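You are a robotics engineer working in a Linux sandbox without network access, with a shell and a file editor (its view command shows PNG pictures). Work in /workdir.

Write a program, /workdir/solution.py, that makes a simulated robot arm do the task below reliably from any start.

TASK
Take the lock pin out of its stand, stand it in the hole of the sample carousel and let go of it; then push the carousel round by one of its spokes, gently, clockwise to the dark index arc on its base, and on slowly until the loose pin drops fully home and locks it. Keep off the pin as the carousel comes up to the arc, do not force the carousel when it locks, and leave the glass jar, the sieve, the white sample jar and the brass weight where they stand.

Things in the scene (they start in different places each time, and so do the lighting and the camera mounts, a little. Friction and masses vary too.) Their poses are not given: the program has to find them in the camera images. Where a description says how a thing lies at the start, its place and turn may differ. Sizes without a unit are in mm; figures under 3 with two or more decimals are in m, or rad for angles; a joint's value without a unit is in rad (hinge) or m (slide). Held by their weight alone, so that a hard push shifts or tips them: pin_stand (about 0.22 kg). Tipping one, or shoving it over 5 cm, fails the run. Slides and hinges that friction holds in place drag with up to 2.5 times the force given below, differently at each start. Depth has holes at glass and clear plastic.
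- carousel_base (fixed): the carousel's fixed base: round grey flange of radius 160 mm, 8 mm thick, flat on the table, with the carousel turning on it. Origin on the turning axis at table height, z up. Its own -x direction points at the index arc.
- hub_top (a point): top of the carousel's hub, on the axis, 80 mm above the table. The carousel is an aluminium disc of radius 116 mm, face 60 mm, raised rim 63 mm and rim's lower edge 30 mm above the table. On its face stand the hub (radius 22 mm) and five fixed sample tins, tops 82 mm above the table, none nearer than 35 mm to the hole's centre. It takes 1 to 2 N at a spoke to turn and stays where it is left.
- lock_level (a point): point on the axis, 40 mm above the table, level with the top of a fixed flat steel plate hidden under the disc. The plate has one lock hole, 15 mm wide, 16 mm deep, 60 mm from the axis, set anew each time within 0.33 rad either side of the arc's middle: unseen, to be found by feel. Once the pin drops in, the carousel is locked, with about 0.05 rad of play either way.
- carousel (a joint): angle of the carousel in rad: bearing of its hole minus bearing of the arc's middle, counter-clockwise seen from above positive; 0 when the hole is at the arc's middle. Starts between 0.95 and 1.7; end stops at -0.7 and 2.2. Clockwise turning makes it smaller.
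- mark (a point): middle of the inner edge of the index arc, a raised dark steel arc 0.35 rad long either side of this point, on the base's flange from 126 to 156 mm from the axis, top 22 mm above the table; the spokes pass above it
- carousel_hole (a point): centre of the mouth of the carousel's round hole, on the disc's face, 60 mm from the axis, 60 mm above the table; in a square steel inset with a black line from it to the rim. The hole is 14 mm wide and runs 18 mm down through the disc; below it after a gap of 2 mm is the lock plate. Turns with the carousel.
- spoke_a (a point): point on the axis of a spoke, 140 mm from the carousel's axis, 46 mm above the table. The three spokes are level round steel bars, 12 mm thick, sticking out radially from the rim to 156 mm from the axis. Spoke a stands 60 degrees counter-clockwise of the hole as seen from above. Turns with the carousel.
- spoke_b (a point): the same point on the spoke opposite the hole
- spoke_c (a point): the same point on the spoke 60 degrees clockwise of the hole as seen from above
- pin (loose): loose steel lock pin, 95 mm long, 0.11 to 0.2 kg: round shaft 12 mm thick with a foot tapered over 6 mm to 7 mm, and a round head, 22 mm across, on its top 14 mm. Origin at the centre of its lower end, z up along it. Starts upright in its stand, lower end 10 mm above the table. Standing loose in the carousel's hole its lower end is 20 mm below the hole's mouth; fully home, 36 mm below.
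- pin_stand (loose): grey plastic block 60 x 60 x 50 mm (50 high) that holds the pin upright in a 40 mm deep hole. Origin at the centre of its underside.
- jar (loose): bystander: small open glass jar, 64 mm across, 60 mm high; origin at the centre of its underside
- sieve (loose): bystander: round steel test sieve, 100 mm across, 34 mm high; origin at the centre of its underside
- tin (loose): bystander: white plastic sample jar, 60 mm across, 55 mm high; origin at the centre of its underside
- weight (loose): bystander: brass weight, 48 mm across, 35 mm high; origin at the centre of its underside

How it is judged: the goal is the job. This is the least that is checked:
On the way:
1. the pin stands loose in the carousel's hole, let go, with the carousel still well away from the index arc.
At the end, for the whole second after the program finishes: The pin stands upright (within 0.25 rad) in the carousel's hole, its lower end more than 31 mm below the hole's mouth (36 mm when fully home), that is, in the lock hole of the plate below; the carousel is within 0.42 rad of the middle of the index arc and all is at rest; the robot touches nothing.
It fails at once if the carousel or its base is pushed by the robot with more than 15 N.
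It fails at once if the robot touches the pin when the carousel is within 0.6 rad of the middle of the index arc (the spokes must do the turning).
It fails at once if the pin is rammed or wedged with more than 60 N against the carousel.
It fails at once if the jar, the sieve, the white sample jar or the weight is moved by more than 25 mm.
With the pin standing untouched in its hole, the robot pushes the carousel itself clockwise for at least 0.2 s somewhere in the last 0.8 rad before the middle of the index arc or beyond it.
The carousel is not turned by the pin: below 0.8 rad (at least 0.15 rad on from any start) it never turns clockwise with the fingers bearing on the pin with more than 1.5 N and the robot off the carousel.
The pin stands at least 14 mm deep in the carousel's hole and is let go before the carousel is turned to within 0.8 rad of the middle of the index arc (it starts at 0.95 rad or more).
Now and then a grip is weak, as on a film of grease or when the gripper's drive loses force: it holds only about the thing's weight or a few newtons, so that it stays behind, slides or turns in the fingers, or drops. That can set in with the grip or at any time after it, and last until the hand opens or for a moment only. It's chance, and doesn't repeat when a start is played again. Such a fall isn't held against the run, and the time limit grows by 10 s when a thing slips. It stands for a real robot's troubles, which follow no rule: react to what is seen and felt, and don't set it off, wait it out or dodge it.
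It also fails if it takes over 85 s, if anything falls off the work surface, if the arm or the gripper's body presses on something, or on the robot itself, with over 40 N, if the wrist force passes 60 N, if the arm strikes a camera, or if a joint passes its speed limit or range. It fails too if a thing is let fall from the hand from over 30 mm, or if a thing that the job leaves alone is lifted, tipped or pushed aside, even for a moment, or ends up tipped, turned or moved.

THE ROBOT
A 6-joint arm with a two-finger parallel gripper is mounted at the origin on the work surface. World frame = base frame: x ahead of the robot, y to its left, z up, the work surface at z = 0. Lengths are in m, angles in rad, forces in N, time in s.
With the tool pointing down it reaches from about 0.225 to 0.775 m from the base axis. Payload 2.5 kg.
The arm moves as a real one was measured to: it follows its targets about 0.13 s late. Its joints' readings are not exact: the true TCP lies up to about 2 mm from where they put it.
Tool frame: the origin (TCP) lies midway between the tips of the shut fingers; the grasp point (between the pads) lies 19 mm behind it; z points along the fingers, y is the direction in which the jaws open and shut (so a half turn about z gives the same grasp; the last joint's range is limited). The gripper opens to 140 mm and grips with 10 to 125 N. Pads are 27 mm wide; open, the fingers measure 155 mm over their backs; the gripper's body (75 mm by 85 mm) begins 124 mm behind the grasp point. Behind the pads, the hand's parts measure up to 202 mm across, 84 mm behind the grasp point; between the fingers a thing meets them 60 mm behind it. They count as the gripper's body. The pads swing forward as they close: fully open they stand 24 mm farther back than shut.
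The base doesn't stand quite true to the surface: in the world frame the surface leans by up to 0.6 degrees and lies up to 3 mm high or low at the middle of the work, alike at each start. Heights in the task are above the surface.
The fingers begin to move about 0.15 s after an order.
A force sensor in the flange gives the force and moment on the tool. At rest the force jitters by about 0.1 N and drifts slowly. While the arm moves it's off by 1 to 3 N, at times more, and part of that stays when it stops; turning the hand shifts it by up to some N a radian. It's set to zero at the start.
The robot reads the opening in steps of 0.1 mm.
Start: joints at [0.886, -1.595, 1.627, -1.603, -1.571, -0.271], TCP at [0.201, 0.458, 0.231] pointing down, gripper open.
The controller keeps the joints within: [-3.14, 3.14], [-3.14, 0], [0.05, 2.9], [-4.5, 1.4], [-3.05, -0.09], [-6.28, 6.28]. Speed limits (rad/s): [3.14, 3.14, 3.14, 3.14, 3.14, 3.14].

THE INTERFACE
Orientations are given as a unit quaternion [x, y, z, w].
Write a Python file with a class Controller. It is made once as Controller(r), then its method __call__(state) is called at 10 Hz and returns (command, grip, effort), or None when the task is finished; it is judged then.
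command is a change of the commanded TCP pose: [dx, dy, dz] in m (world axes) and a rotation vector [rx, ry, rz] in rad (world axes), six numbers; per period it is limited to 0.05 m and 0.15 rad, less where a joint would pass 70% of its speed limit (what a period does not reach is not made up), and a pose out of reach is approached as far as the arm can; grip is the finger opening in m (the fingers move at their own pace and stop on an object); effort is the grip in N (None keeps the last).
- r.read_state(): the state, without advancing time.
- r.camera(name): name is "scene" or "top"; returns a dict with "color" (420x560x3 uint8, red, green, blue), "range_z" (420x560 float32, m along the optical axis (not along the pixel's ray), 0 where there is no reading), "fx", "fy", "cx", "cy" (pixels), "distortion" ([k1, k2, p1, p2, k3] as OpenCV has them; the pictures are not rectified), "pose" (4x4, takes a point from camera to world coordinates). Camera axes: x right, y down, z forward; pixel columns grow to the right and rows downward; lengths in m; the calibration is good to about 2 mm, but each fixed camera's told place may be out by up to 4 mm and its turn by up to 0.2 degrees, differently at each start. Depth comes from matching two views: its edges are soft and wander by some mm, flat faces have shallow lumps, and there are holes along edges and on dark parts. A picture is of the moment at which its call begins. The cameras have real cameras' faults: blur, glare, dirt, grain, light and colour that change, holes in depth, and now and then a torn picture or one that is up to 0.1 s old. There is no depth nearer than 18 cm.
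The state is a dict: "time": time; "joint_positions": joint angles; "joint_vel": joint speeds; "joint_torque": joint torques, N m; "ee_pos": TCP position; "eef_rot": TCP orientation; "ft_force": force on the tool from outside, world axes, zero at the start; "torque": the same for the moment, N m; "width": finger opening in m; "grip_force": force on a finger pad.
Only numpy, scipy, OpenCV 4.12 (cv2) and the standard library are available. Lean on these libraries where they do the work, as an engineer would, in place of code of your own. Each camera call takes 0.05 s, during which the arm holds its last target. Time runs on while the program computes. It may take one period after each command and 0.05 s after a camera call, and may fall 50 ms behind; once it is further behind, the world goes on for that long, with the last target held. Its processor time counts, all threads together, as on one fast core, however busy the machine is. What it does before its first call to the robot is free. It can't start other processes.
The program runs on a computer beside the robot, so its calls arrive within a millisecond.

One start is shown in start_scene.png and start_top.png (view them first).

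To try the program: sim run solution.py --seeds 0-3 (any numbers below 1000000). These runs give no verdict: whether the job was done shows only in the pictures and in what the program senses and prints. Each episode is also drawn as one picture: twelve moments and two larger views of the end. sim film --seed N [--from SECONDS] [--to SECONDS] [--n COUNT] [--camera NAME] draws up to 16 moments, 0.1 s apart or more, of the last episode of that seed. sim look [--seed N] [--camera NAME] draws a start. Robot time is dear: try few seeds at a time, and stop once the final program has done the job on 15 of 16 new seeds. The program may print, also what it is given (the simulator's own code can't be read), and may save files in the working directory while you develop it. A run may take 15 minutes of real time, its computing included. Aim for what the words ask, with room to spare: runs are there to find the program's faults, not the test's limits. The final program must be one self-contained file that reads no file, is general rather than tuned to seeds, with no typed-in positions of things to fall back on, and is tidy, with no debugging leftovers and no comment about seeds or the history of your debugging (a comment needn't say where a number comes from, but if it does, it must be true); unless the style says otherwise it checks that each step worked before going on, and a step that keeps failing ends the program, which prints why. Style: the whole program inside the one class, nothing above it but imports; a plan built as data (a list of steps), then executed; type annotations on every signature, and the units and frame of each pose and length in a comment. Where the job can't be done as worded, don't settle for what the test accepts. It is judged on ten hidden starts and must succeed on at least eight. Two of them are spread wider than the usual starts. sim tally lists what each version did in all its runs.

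View /workdir/start_scene.png

View /workdir/start_top.png

```bash
cd /workdir; ls -la; sim --help; nproc; python3 -V
```

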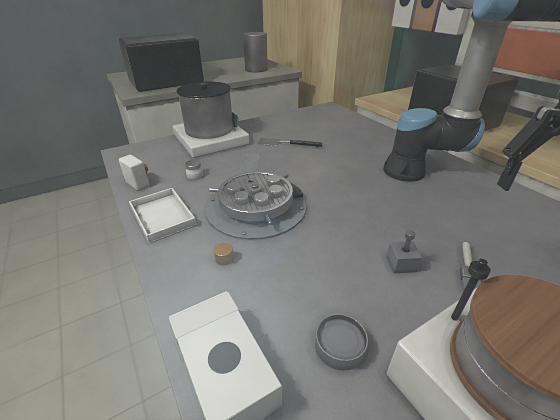

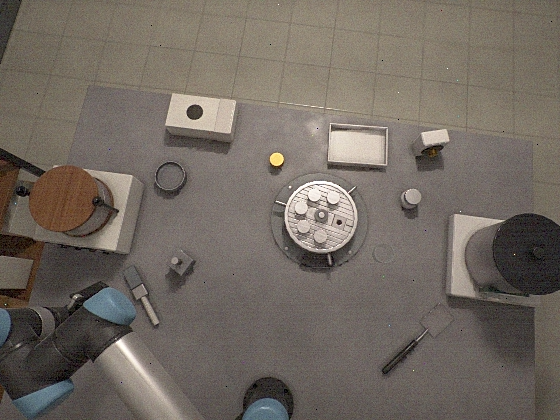

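```text
total 796
drwxr-xr-x  3 agent agent   4096 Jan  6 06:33 .
drwxr-xr-x 23 root  root    4096 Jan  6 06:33 ..
drwxr-xr-x  2 agent agent   4096 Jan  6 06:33 pics
-rw-r--r--  1 agent agent 324974 Jan  1  1970 start_scene.png
-rw-r--r--  1 agent agent 472465 Jan  1  1970 start_top.png
usage: sim [-h] {run,look,film,tally} ...

positional arguments:
  {run,look,film,tally}

options:
  -h, --help            show this help message and exit
4
Python 3.13.15
```

```bash
cd /workdir; sim run --help; sim look --help; sim film --help; ls pics; mkdir -p data
cat > grab.py <<'E'
import numpy as np, pickle, time, os
class Controller:
    def __init__(self, r):
        self.r=r
        d={'state':r.read_state()}
        for n in ('top','scene'):
            d[n]=[r.camera(n) for _ in range(6)]
        k=len(os.listdir('/workdir/data'))
        pickle.dump(d,open(f'/workdir/data/g{k}_{os.getpid()}.pkl','wb'))
        print(d['state'])
        for n in ('top','scene'):
            print({k:v for k,v in d[n][0].items() if k not in('color','range_z')})
    def __call__(self,s): return None
E
sim run grab.py --seeds 0-0; ls data pics
```

```text
usage: sim run [-h] [--seeds SEEDS] [--film] program

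positional arguments:
  program

options:
  -h, --help     show this help message and exit
  --seeds SEEDS
  --film
usage: sim look [-h] [--seed SEED] [--camera CAMERA]

options:
  -h, --help       show this help message and exit
  --seed SEED
  --camera CAMERA
usage: sim film [-h] [--seed SEED] [--from START] [--to STOP] [--n N]
                [--camera CAMERA]

options:
  -h, --help       show this help message and exit
  --seed SEED
  --from START
  --to STOP
  --n N
  --camera CAMERA
seed 0: ran (1.9 s)
  peaks (forces smoothed over 0.04 s; joint_speed as a share of its limit): {'wrist_N': 0.03, 'joint_speed': 0.0}
  printed:
    {'time': 0.0, 'joint_positions': array([ 0.885696, -1.5945  ,  1.627212, -1.6035  , -1.5708  , -0.27132 ]), 'joint_vel': array([ 5.69158542e-04, -3.98281592e-04, -1.60466715e-03,  5.97001394e-05,
           -1.52131367e-03, -5.06338924e-05]), 'joint_torque': array([ 3.07951089e-01, -2.28844023e+01, -2.36783330e+01, -2.64447919e+00,
            9.50605004e-03,  1.05836467e-02]), 'ee_pos': array([0.2010424 , 0.45780595, 0.23119296]), 'eef_rot': array([ 8.37279370e-01,  5.46775325e-01, -3.41314803e-06,  3.00955275e-06]), 'ft_force': array([0., 0., 0.]), 'torque': array([-3.89479293e-05, -5.48009808e-04,  3.31496832e-04]), 'grip_force': 0.0, 'width': 0.14006}
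    {'fx': 378.0991666666667, 'fy': 377.6208333333334, 'cx': 283.57166666666666, 'cy': 209.75083333333333, 'distortion': array([-0.0562 ,  0.06441,  0.0006 ,  0.00081, -0.02084]), 'pose': array([[ 0.02354091, -0.97456943,  0.22284579,  0.29738171],
           [-0.99971517, -0.02382368,  0.00141971,  0.00667155],
           [ 0.0039254 , -0.22281573, -0.97485268,  1.19975564],
           [ 0.        ,  0.        ,  0.        ,  1.        ]])}
    {'fx': 320.88875, 'fy': 320.94125, 'cx': 280.62, 'cy': 202.71, 'distortion': array([-3.283e-02,  3.659e-02, -2.300e-04,  3.000e-05, -1.260e-02]), 'pose': array([[-0.84938189,  0.30879387, -0.4280149 ,  0.9512894 ],
           [ 0.5277713 ,  0.4926436 , -0.69192466,  0.65376175],
           [-0.00280329, -0.81360225, -0.5814151 ,  0.60935791],
           [ 0.        ,  0.        ,  0.        ,  1.        ]])}
1 run
data:
g0_863.pkl

pics:
```

```bash
cd /workdir; sed -i 's/print(d\[.state.\])/pass/; s/print({k:v.*/pass/' grab.py; for s in 1 2 3 4 5 6 7; do sim run grab.py --seeds $s-$s >/dev/null; done; ls data pics
cat > v.py <<'E'
import pickle,glob,cv2,numpy as np
fs=sorted(glob.glob('data/g*.pkl'),key=lambda f:int(f.split('/g')[1].split('_')[0]))
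for n in ('top','scene'):
    ims=[pickle.load(open(f,'rb'))[n][0]['color'] for f in fs]
    cv2.imwrite(f'pics/all_{n}.png',np.vstack([np.hstack(ims[i:i+3]) for i in (0,3)]+[np.hstack(ims[6:8]+[ims[0]*0])])[...,::-1])
E
python3 v.py
```

View /workdir/pics/all_top.png

View /workdir/pics/all_scene.png

```text
data:
g0_863.pkl
g1_1475.pkl
g2_2071.pkl
g3_2667.pkl
g4_3263.pkl
g5_3860.pkl
g6_4456.pkl
g7_5052.pkl

pics:
```

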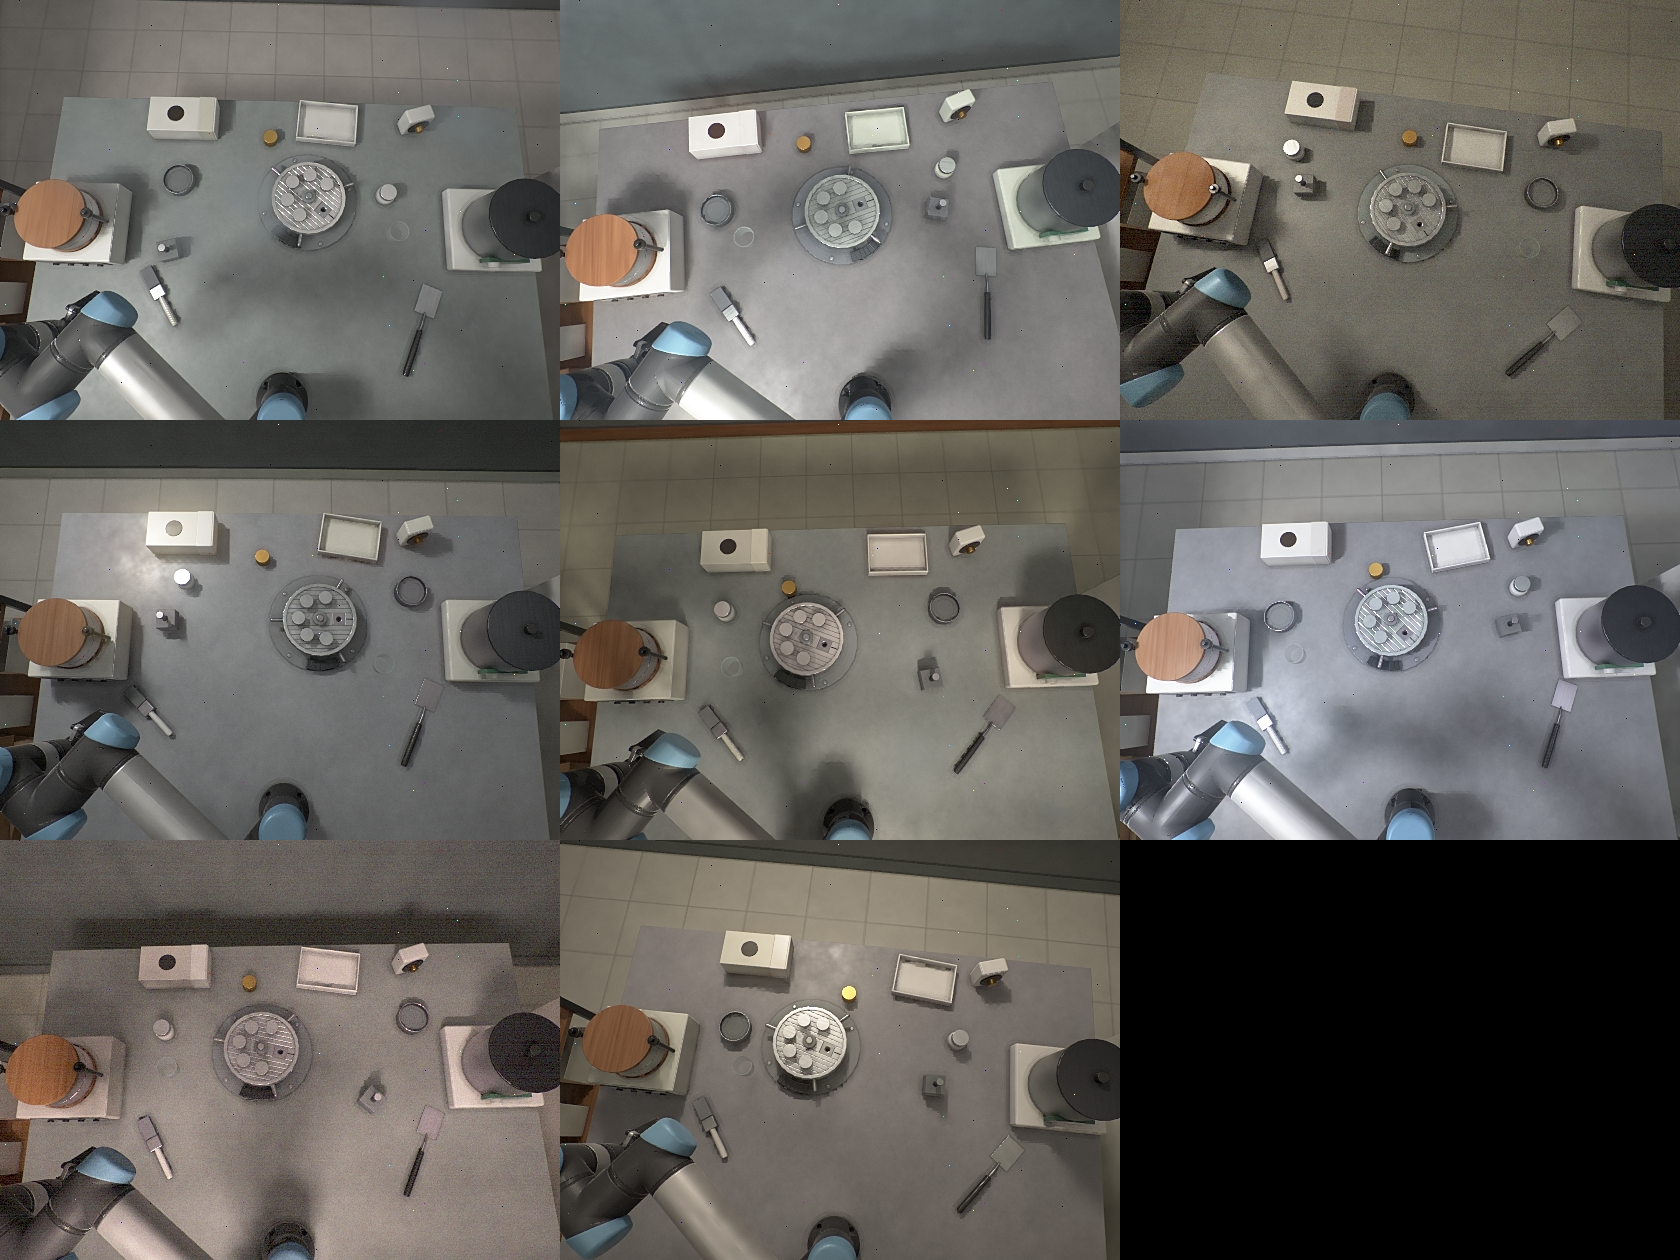

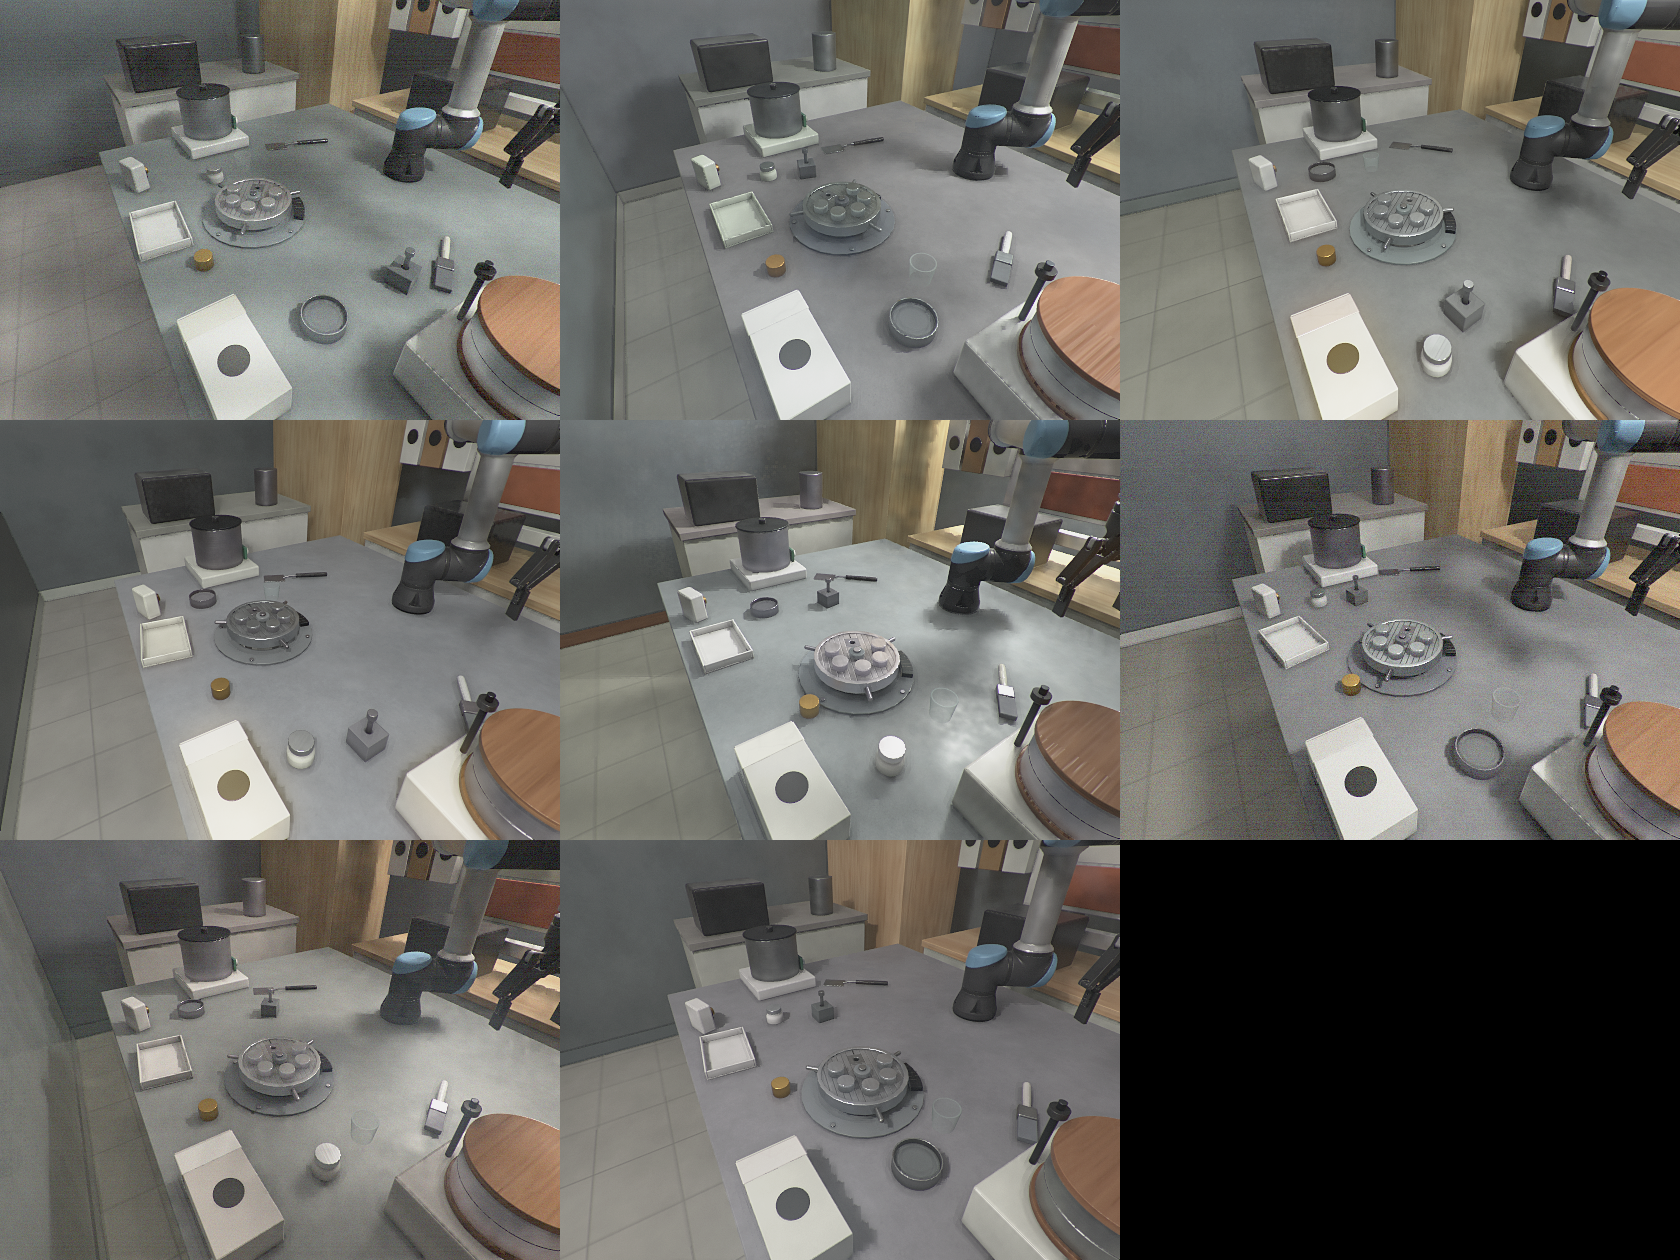

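```bash
cd /workdir; cat > lib.py <<'E'
import pickle,glob,cv2,numpy as np
def load():
    fs=sorted(glob.glob('data/g*.pkl'),key=lambda f:int(f.split('/g')[1].split('_')[0]))
    return [pickle.load(open(f,'rb')) for f in fs]
def K(c): return np.array([[c['fx'],0,c['cx']],[0,c['fy'],c['cy']],[0,0,1]])
def cloud(c,z):
    u,v=np.meshgrid(np.arange(560.),np.arange(420.))
    n=cv2.undistortPoints(np.stack([u,v],-1).reshape(-1,1,2),K(c),c['distortion']).reshape(420,560,2)
    p=np.dstack([n*z[...,None],z])
    return p@c['pose'][:3,:3].T+c['pose'][:3,3]
def proj(c,P):
    q=(P.reshape(-1,3)-c['pose'][:3,3])@c['pose'][:3,:3]
    return cv2.projectPoints(q,np.zeros(3),np.zeros(3),K(c),c['distortion'])[0].reshape(P.shape[:-1]+(2,)).astype(np.float32)
def fuse(fr):
    z=np.array([f['range_z'] for f in fr]); z[z==0]=np.nan
    return np.nanmedian(z,0), np.mean([f['color'] for f in fr],0)
E
cat > v2.py <<'E'
from lib import *
import warnings; warnings.simplefilter('ignore')
D=load(); out=[]
for d in D[:4]:
    row=[]
    for n in ('top','scene'):
        z,col=fuse(d[n]); P=cloud(d[n][0],z)
        h=cv2.applyColorMap(np.clip((np.nan_to_num(P[...,2])+.01)/.13*255,0,255).astype(np.uint8),cv2.COLORMAP_TURBO); h[np.isnan(z)]=0
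        h=h[100:330,120:460] if n=='top' else h[120:350,120:460]
        row.append(cv2.resize(h,None,fx=2.5,fy=2.5,interpolation=cv2.INTER_NEAREST))
    out.append(np.hstack(row))
cv2.imwrite('pics/h.png',np.vstack(out[:3]))
for d in D: print(d['top'][0]['pose'][:3,3], d['scene'][0]['pose'][:3,3],d['top'][0]['fx'])
E
python3 v2.py
```

View /workdir/pics/h.png

```text
[0.29738171 0.00667155 1.19975564] [0.9512894  0.65376175 0.60935791] 378.0991666666667
[0.29938375 0.02659455 1.18325336] [0.9345518  0.67392534 0.61154271] 378.0991666666667
[ 2.95459733e-01 -1.10754487e-03  1.18222145e+00] [0.92448849 0.67838876 0.60559547] 378.0991666666667
[ 0.32476319 -0.00604773  1.21488576] [0.9410211  0.67851314 0.60521541] 378.0991666666667
[ 3.14172271e-01 -1.03743755e-03  1.20736539e+00] [0.96628603 0.66830896 0.59973681] 378.0991666666667
[0.30190364 0.00700894 1.21471071] [0.96254862 0.67211608 0.60646172] 378.0991666666667
[0.2949099  0.01070052 1.18024957] [0.95282038 0.68003705 0.61462301] 378.0991666666667
[0.28608462 0.00710803 1.19046705] [0.92529395 0.66029375 0.5867032 ] 378.0991666666667
```

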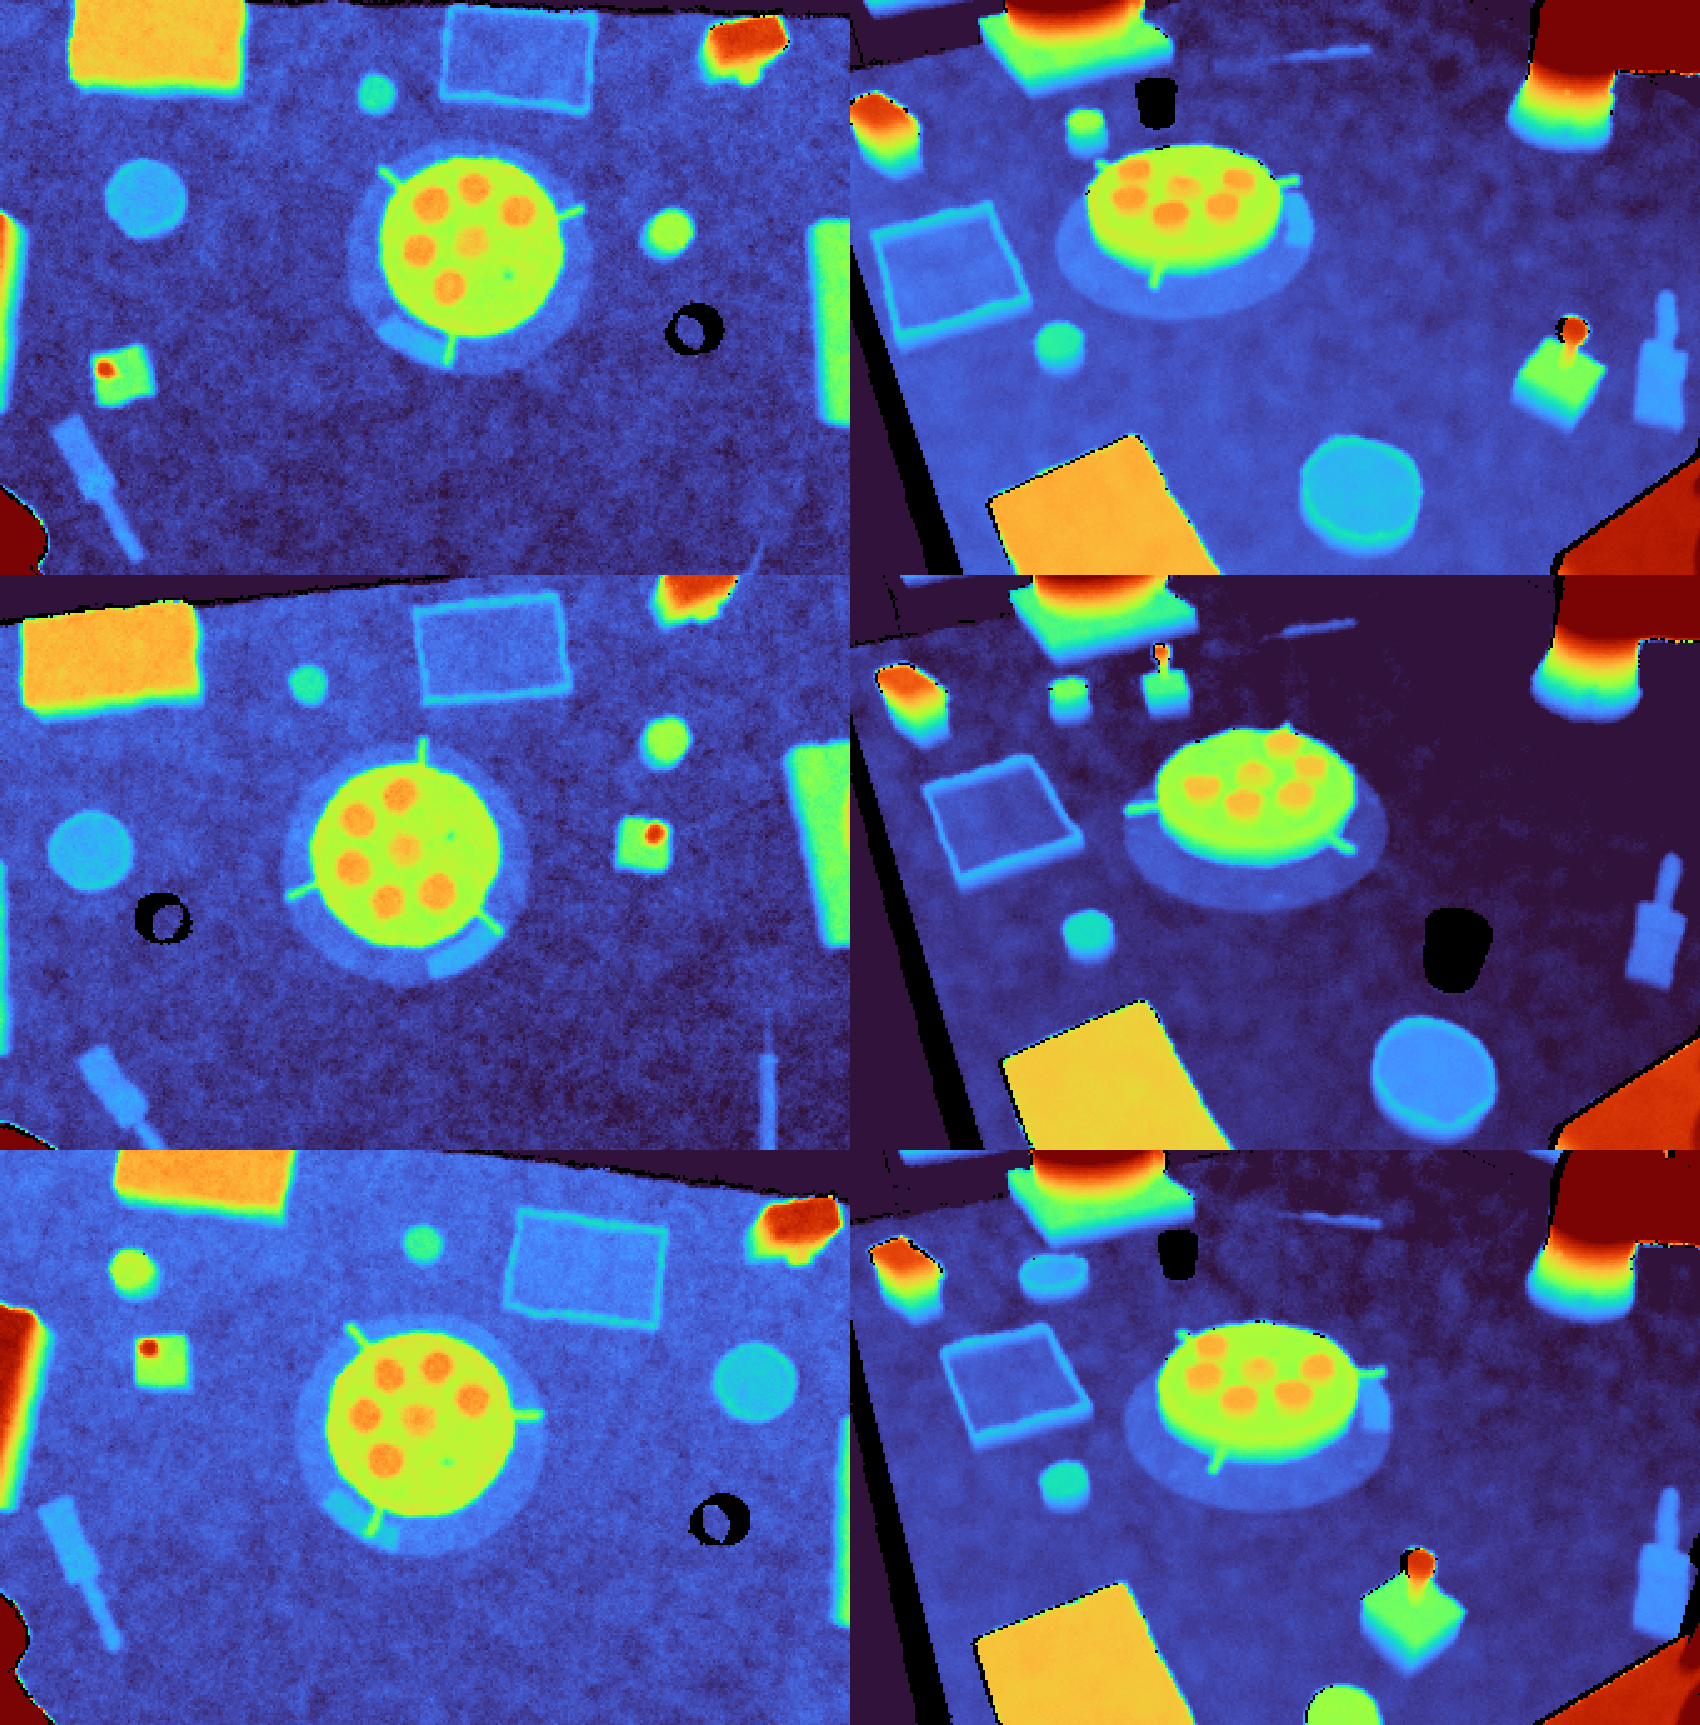

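```bash
cd /workdir; cat > v3.py <<'E'
from lib import *
import warnings; warnings.simplefilter('ignore')
np.set_printoptions(precision=4,suppress=True,linewidth=150)
D=load(); out=[]
for d in D:
    row=[]
    for n in ('top','scene'):
        z,col=fuse(d[n]); P=cloud(d[n][0],z)
        m=(P[...,0]>.15)&(P[...,0]<.8)&(abs(P[...,1])<.5)&(abs(P[...,2])<.03)
        p=P[m]; A=np.c_[np.ones(len(p)),p[:,0]-.5,p[:,1]]; k=np.ones(len(p),bool)
        for t in (.01,.006,.004,.003,.003):
            c=np.linalg.lstsq(A[k],p[k,2],rcond=None)[0]; k=abs(A@c-p[:,2])<t
        H=P[...,2]-(c[0]+c[1]*(P[...,0]-.5)+c[2]*P[...,1])
        mm=((H>.045)&(H<.095)&(P[...,0]>.3)&(P[...,0]<.78)&(abs(P[...,1])<.3)).astype(np.uint8)
        nn,lab,st,_=cv2.connectedComponentsWithStats(mm); i=1+np.argmax(st[1:,4])
        q=P[lab==i]
        if n=='top': cen=q[:,:2].mean(0)
        print(n,c*1000,'std',(A@c-p[:,2])[k].std()*1000,np.median(H[lab==i]),q[:,:2].mean(0), 'frame biases',[round(float(np.nanmedian((f['range_z']-z)[m]))*1000,1) for f in d[n]])
        g=np.arange(-.18,.18,.0008); X,Y=np.meshgrid(cen[0]-g,cen[1]-g,indexing='ij')
        uv=proj(d[n][0],np.dstack([X,Y,X*0+.06]))
        row.append(cv2.remap(col.astype(np.uint8),uv,None,cv2.INTER_CUBIC)[...,::-1])
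    out.append(np.hstack(row))
cv2.imwrite('pics/h.png',np.vstack([np.hstack(out[i:i+2]) for i in (0,2,4,6)]))
E
python3 v3.py
```

View /workdir/pics/h.png

```text
top [-1.9861  8.6074 -0.5104] std 1.481698351096398 0.06055253248802954 [ 0.5974 -0.0668] frame biases [-0.1, 0.0, -0.0, 0.0, -0.0, -0.0]
scene [-0.9884  9.3464  2.7017] std 1.0870459364181069 0.0609600131773187 [ 0.6148 -0.0452] frame biases [-0.0, 0.0, 0.0, 0.0, -0.0, -0.0]
top [-1.8101 10.6752  3.2669] std 1.4860421475592323 0.060466206980804404 [0.5588 0.004 ] frame biases [-0.0, -0.1, -0.0, 0.0, 0.0, -0.0]
scene [-7.9825 11.5758  0.637 ] std 1.0863155279966452 0.060994364309400535 [0.5793 0.0195] frame biases [-0.0, -0.0, -0.0, -0.0, 0.0, 0.0]
top [ 2.38   10.6897  1.1193] std 1.4739785851019098 0.05976294831159676 [0.5553 0.0223] frame biases [0.0, 0.0, -0.0, -0.1, 0.0, -0.0]
scene [-3.8528  8.9621  1.9216] std 1.066745474102232 0.06083990608391179 [0.5658 0.0425] frame biases [-0.0, -0.0, 0.0, -0.0, 0.0, -0.0]
top [-0.9401  8.1552 -1.0938] std 1.4969979234084985 0.0603652640610453 [ 0.5719 -0.1051] frame biases [0.0, -0.0, -0.0, -0.1, 0.0, 0.0]
scene [-2.8972 10.0469 -2.0399] std 1.0868171567412404 0.06060821079835359 [ 0.5878 -0.0805] frame biases [-0.0, 0.1, -0.0, 0.0, -0.1, -0.0]
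top [-8.6394  8.5434  0.2785] std 1.4997198774134974 0.06062249780642868 [0.5541 0.114 ] frame biases [-0.1, 0.0, -0.0, -0.0, 0.0, -0.0]
scene [ 2.4292  9.15   -0.5617] std 1.0976500489339318 0.06066352841843088 [0.5757 0.1344] frame biases [0.0, -0.0, -0.0, 0.0, -0.0, -0.0]
top [-4.6597  9.0918 -0.1986] std 1.4952515445261338 0.06068649126692357 [0.5864 0.0392] frame biases [-0.0, 0.0, 0.0, -0.1, 0.0, -0.0]
scene [ 1.6968  8.099  -0.4332] std 1.093742058088561 0.06066634284873357 [0.6064 0.0604] frame biases [-0.0, -0.0, -0.0, 0.0, 0.0, -0.0]
top [-4.146  11.9978 -1.7033] std 1.4684062200671912 0.060683820027566816 [0.5808 0.0688] frame biases [0.0, 0.0, -0.0, -0.1, 0.0, -0.0]
scene [-1.7019 11.1236  0.8599] std 1.107707952301608 0.06110842667909297 [0.5986 0.0874] frame biases [-0.0, -0.0, -0.0, 0.0, 0.0, -0.0]
top [-1.1198 13.2616 -0.2389] std 1.4800502633811146 0.060565697557259504 [0.5768 0.1344] frame biases [-0.0, -0.0, 0.0, -0.0, 0.0, 0.0]
scene [-1.9786  8.6104  0.1272] std 1.0793673858842143 0.06116967832072219 [0.5886 0.1581] frame biases [-0.0, -0.0, 0.0, -0.0, -0.0, 0.0]
```

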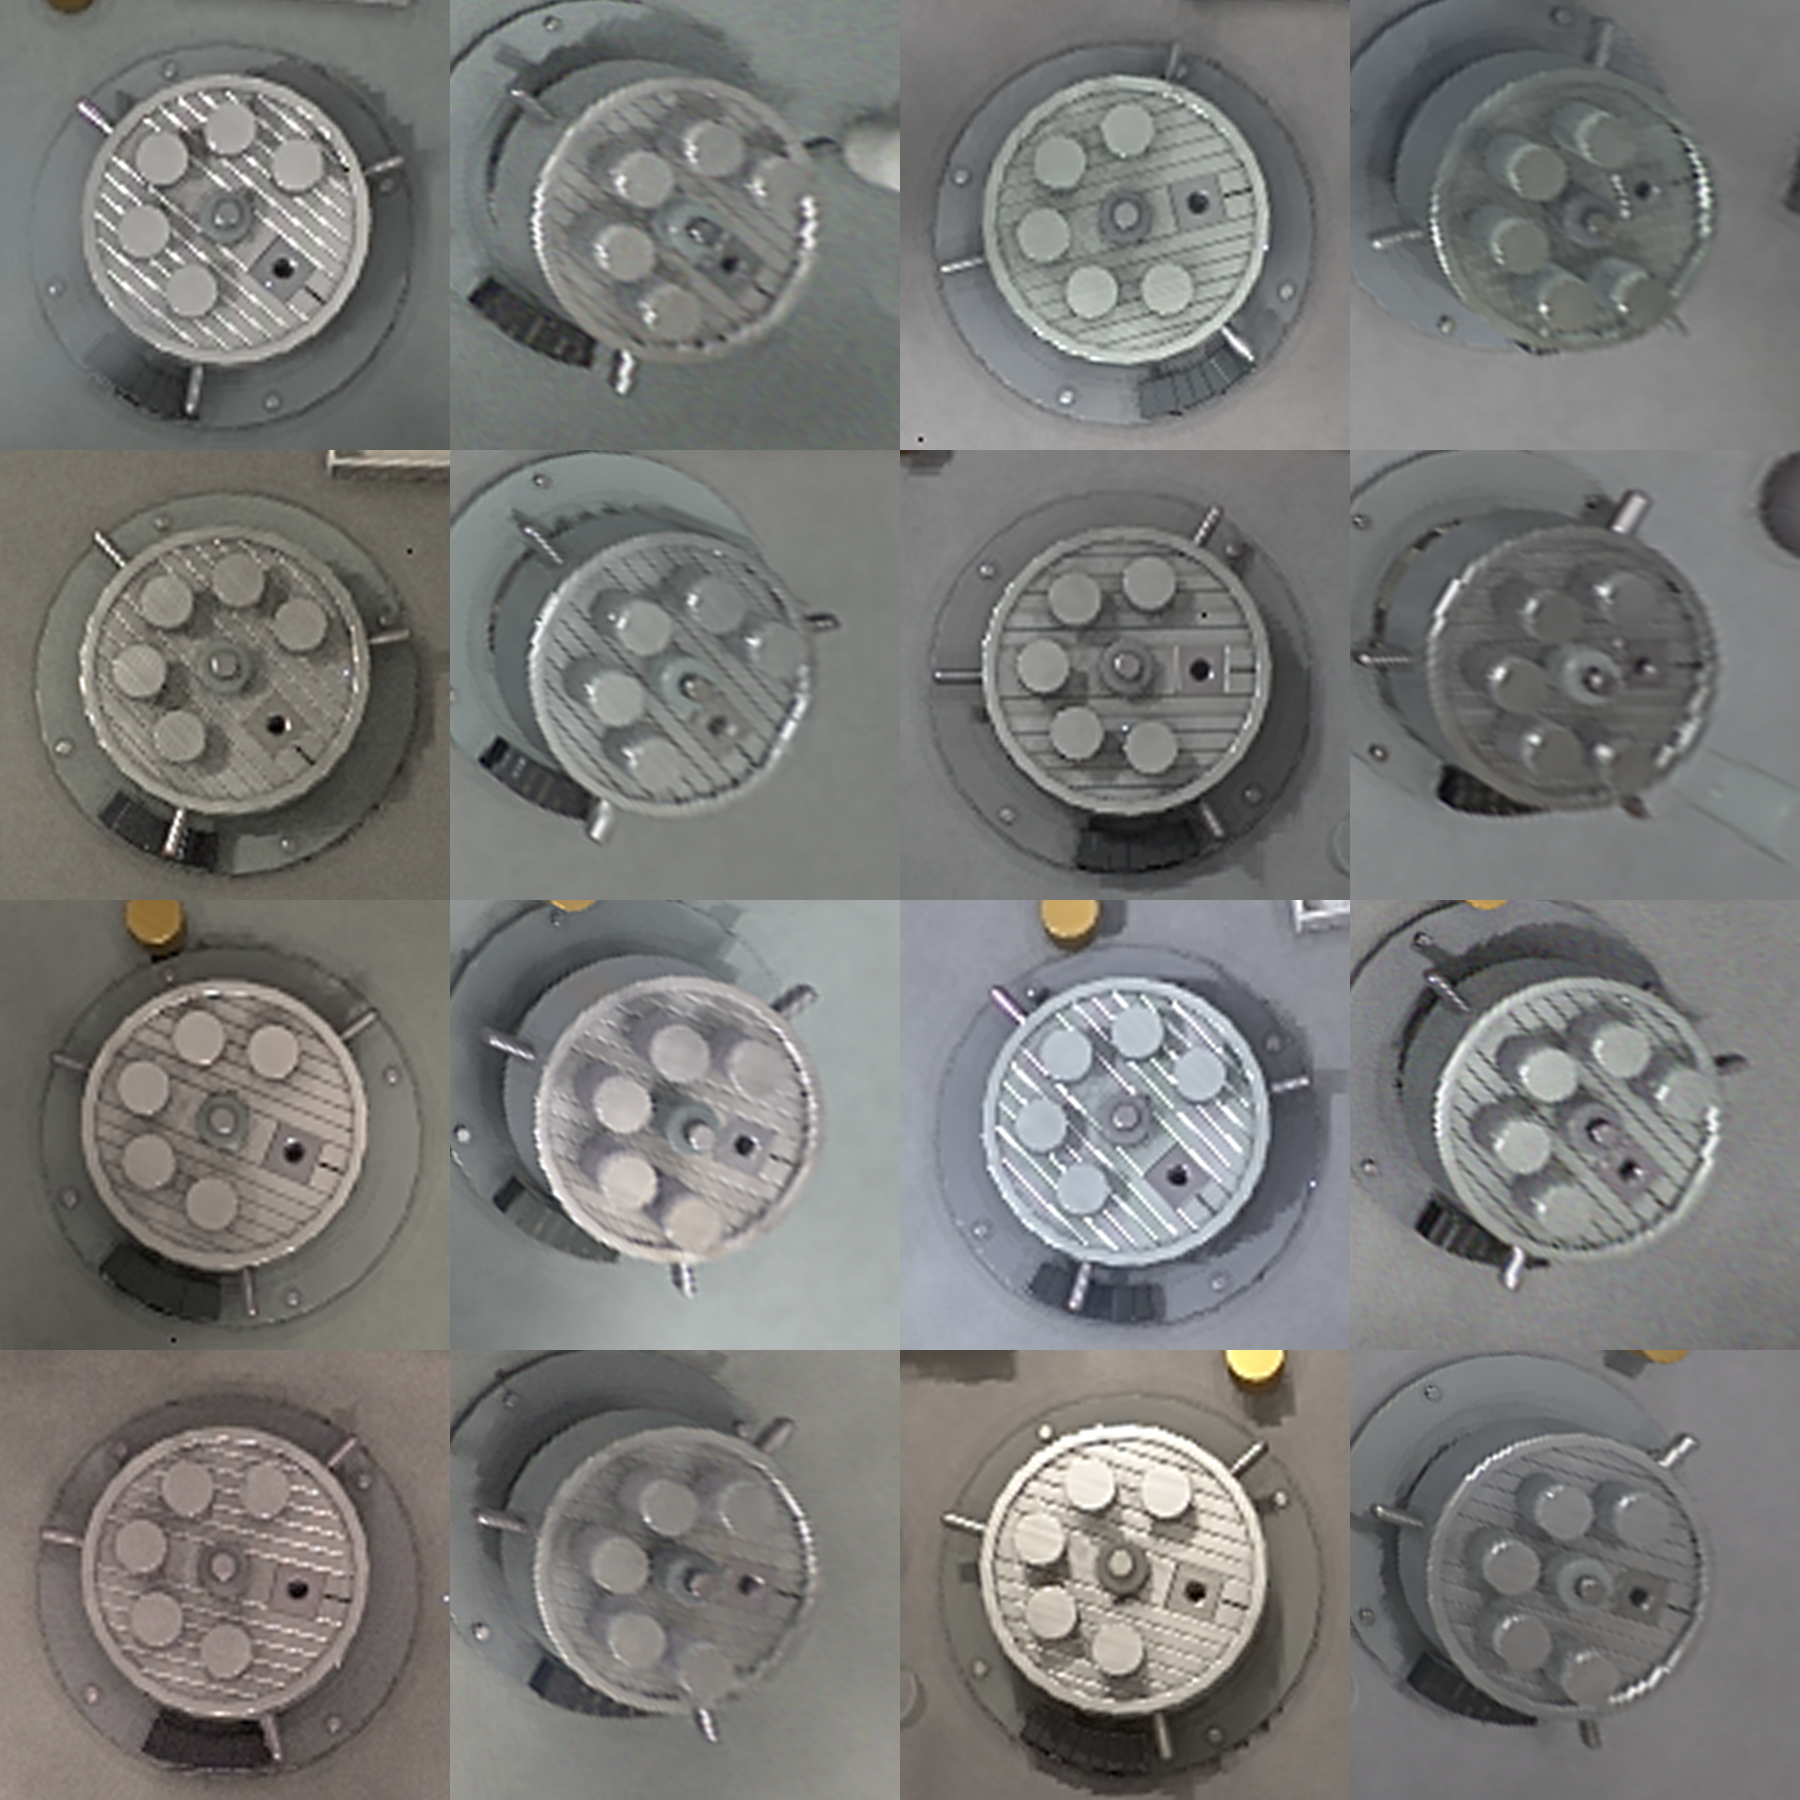

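```bash
cd /workdir; cat > v4.py <<'E'
from lib import *
import warnings,time; warnings.simplefilter('ignore')
from scipy.optimize import least_squares
from scipy.spatial.transform import Rotation as R
from scipy import ndimage as ni
np.set_printoptions(precision=2,suppress=True,linewidth=150)
def view(fr):
    c=dict(fr[0]); z,col=fuse(fr); P=cloud(c,z)
    m=(P[...,0]>.15)&(P[...,0]<.8)&(abs(P[...,1])<.5)&(abs(P[...,2])<.03)
    p=P[m]; A=np.c_[np.ones(len(p)),p[:,0]-.5,p[:,1]]; k=np.ones(len(p),bool)
    for t in (.01,.006,.004,.003,.003):
        w=np.linalg.lstsq(A[k],p[k,2],rcond=None)[0]; k=abs(A@w-p[:,2])<t
    T=np.eye(4); T[:3,:3]=R.from_rotvec([w[2],-w[1],0]).as_matrix(); T[:3,3]=[.5,0,w[0]]-T[:3,:3]@[.5,0,0]
    c['pose']=np.linalg.inv(T)@c['pose']; c['z']=z; c['P']=cloud(c,z); c['o']=c['pose'][:3,3]; c['d']=cloud(c,np.ones_like(z))-c['o']; c['g']=col.mean(2)
    return c
def cyl(o,d,b,a,r,l):
    q=o-b; qa=q@a; da=d@a; qp=q-qa*a; dp=d-da[...,None]*a
    A=(dp*dp).sum(-1); B=dp@qp; s=np.sqrt(B*B-A*(qp@qp-r*r))
    t0,t1=-qa/da,(l-qa)/da
    n=np.maximum((-B-s)/A,np.minimum(t0,t1)); f=np.minimum((-B+s)/A,np.maximum(t0,t1))
    return np.where(n<f,n,np.inf)
def box(o,d,c,yaw,h):
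    M=R.from_rotvec([0,0,yaw]).as_matrix(); q=(o-c)@M; e=d@M
    t0,t1=(-h-q)/e,(h-q)/e
    n=np.minimum(t0,t1).max(-1); f=np.maximum(t0,t1).min(-1)
    return np.where(n<f,n,np.inf)
Z=np.array([0,0,1.])
def fit(c,xy,show):
    uv=proj(c,np.array([[xy[0]+i,xy[1]+j,k] for i in(-.05,.05) for j in (-.05,.05) for k in (0,.115)]))
    (u0,v0),(u1,v1)=uv.min(0).astype(int),uv.max(0).astype(int)
    sl=np.s_[v0:v1,u0:u1]; d=cv2.resize(c['d'][sl],None,fx=3,fy=3); z=c['z'][sl]; o=c['o']
    def ren(p):
        b=np.array([p[0],p[1],.01]); g=p[4]
        t=np.minimum.reduce([-o[2]/d[...,2],cyl(o,d,b,Z,.006+g,.09),cyl(o,d,b+(.081-g)*Z,Z,.011+g,.014+g),box(o,d,b+.015*Z,p[2],np.array([.03+g,.03+g,.025]))])
        return cv2.GaussianBlur(cv2.resize(t,z.shape[::-1],interpolation=cv2.INTER_AREA),(0,0),abs(p[3])*1000)
    f=lambda p:np.nan_to_num(ren(p)-z).ravel()
    def jac(p):
        return np.array([(f(p+e)-f(p-e))/2/e.sum() for e in np.diag([.001,.001,.03,.0001,.0005])]).T
    yaw=min(np.arange(0,1.57,.2),key=lambda a:abs(f([*xy,a,.001,0])).sum())
    s=least_squares(f,[*xy,yaw,.001,0],jac,loss='soft_l1',f_scale=.003,x_scale=[1,1,30,.1,1],max_nfev=15)
    im=np.hstack([(z-z[~np.isnan(z)].min())/.25,np.nan_to_num(ren(s.x)-z)/.06+.5])
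    show.append(cv2.resize(cv2.applyColorMap((np.clip(np.nan_to_num(im),0,1)*255).astype(np.uint8),cv2.COLORMAP_TURBO),(400,200),interpolation=0))
    return s.x,np.std(s.fun)
def hole(c,xy,rad):
    g=np.arange(-rad,rad,.0005); X,Y=np.meshgrid(xy[0]+g,xy[1]+g,indexing='ij')
    im=cv2.remap(c['g'].astype(np.float32),proj(c,np.dstack([X,Y,X*0+.06])),None,cv2.INTER_CUBIC)
    s=cv2.GaussianBlur(im,(0,0),7)-cv2.GaussianBlur(im,(0,0),18); i=np.unravel_index(s.argmin(),s.shape)
    return np.array([X[i],Y[i]])
show=[]
for d in load():
    t,s=view(d['top']),view(d['scene']); P=t['P']
    m=(P[...,2]>.085)&(P[...,0]>.3)&(P[...,0]<.68)&(abs(P[...,1])<.43)&(P[...,2]<.12)
    n,lab,st,_=cv2.connectedComponentsWithStats(m.astype(np.uint8))
    cs=[(np.median(P[lab==i],0)) for i in range(1,n) if 10<st[i,4]<80]
    xy=max(cs,key=lambda c:c[2])[:2]
    a,ra=fit(t,xy,show); b,rb=fit(s,a[:2],show)
    mm=((P[...,2]>.05)&(P[...,2]<.095)&(P[...,0]>.3)&(P[...,0]<.78)&(abs(P[...,1])<.3)).astype(np.uint8)
    nn,lab,st,_=cv2.connectedComponentsWithStats(mm); cen=P[lab==1+np.argmax(st[1:,4])].mean(0)
    h=hole(t,cen,.075); h2=hole(s,h,.018)
    print(a*1000,b[2:]*1000,round(ra*1e3,1),round(rb*1e3,1),'pin diff',(b-a)[:2]*1000,'hole',h*1000,'diff',(h2-h)*1000)
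cv2.imwrite('pics/h.png',np.vstack([np.hstack(show[i:i+4]) for i in range(0,16,4)]))
E
python3 v4.py
```

View /workdir/pics/h.png

```text
[428.32 362.95 284.78   1.05   0.35] [285.88   0.7   -0.32] 3.3 6.3 pin diff [ 0.6  -0.74] hole [ 562.4  -112.26] diff [4.  2.5]
[ 544.14 -293.76 1316.31    1.01   -0.38] [1303.63    0.78    0.11] 2.8 27.0 pin diff [  4.62 -10.09] hole [576.2  -53.27] diff [ 6.5 -5. ]
[594.82 356.76 208.18   1.13   0.13] [142.78   0.64   0.18] 3.0 9.4 pin diff [-3.76  2.2 ] hole [514.35 -18.15] diff [-1.5  3. ]
[572.47 383.3   56.24   1.08  -0.22] [90.16  0.64 -0.02] 3.3 3.6 pin diff [2.92 1.75] hole [ 576.63 -164.48] diff [4.  5.5]
[ 420.4  -268.28  120.37    1.06    0.22] [143.55   0.73   0.05] 3.0 9.6 pin diff [8.35 1.95] hole [533.32  59.66] diff [6.5 3.5]
[ 565.64 -338.45  227.86    1.03   -0.57] [154.23   0.91   0.26] 3.0 46.5 pin diff [6.26 0.6 ] hole [545.64  -3.1 ] diff [7.5 3.5]
[ 423.06 -266.9   847.54    1.     -0.49] [816.26   0.83   0.19] 2.6 7.4 pin diff [ 1.8  -0.45] hole [569.73  10.62] diff [4. 1.]
[ 490.46 -261.65    3.66    1.01   -0.14] [70.81  0.8  -0.09] 2.5 18.6 pin diff [-5.5   2.53] hole [563.7   77.99] diff [-4.   4.5]
```

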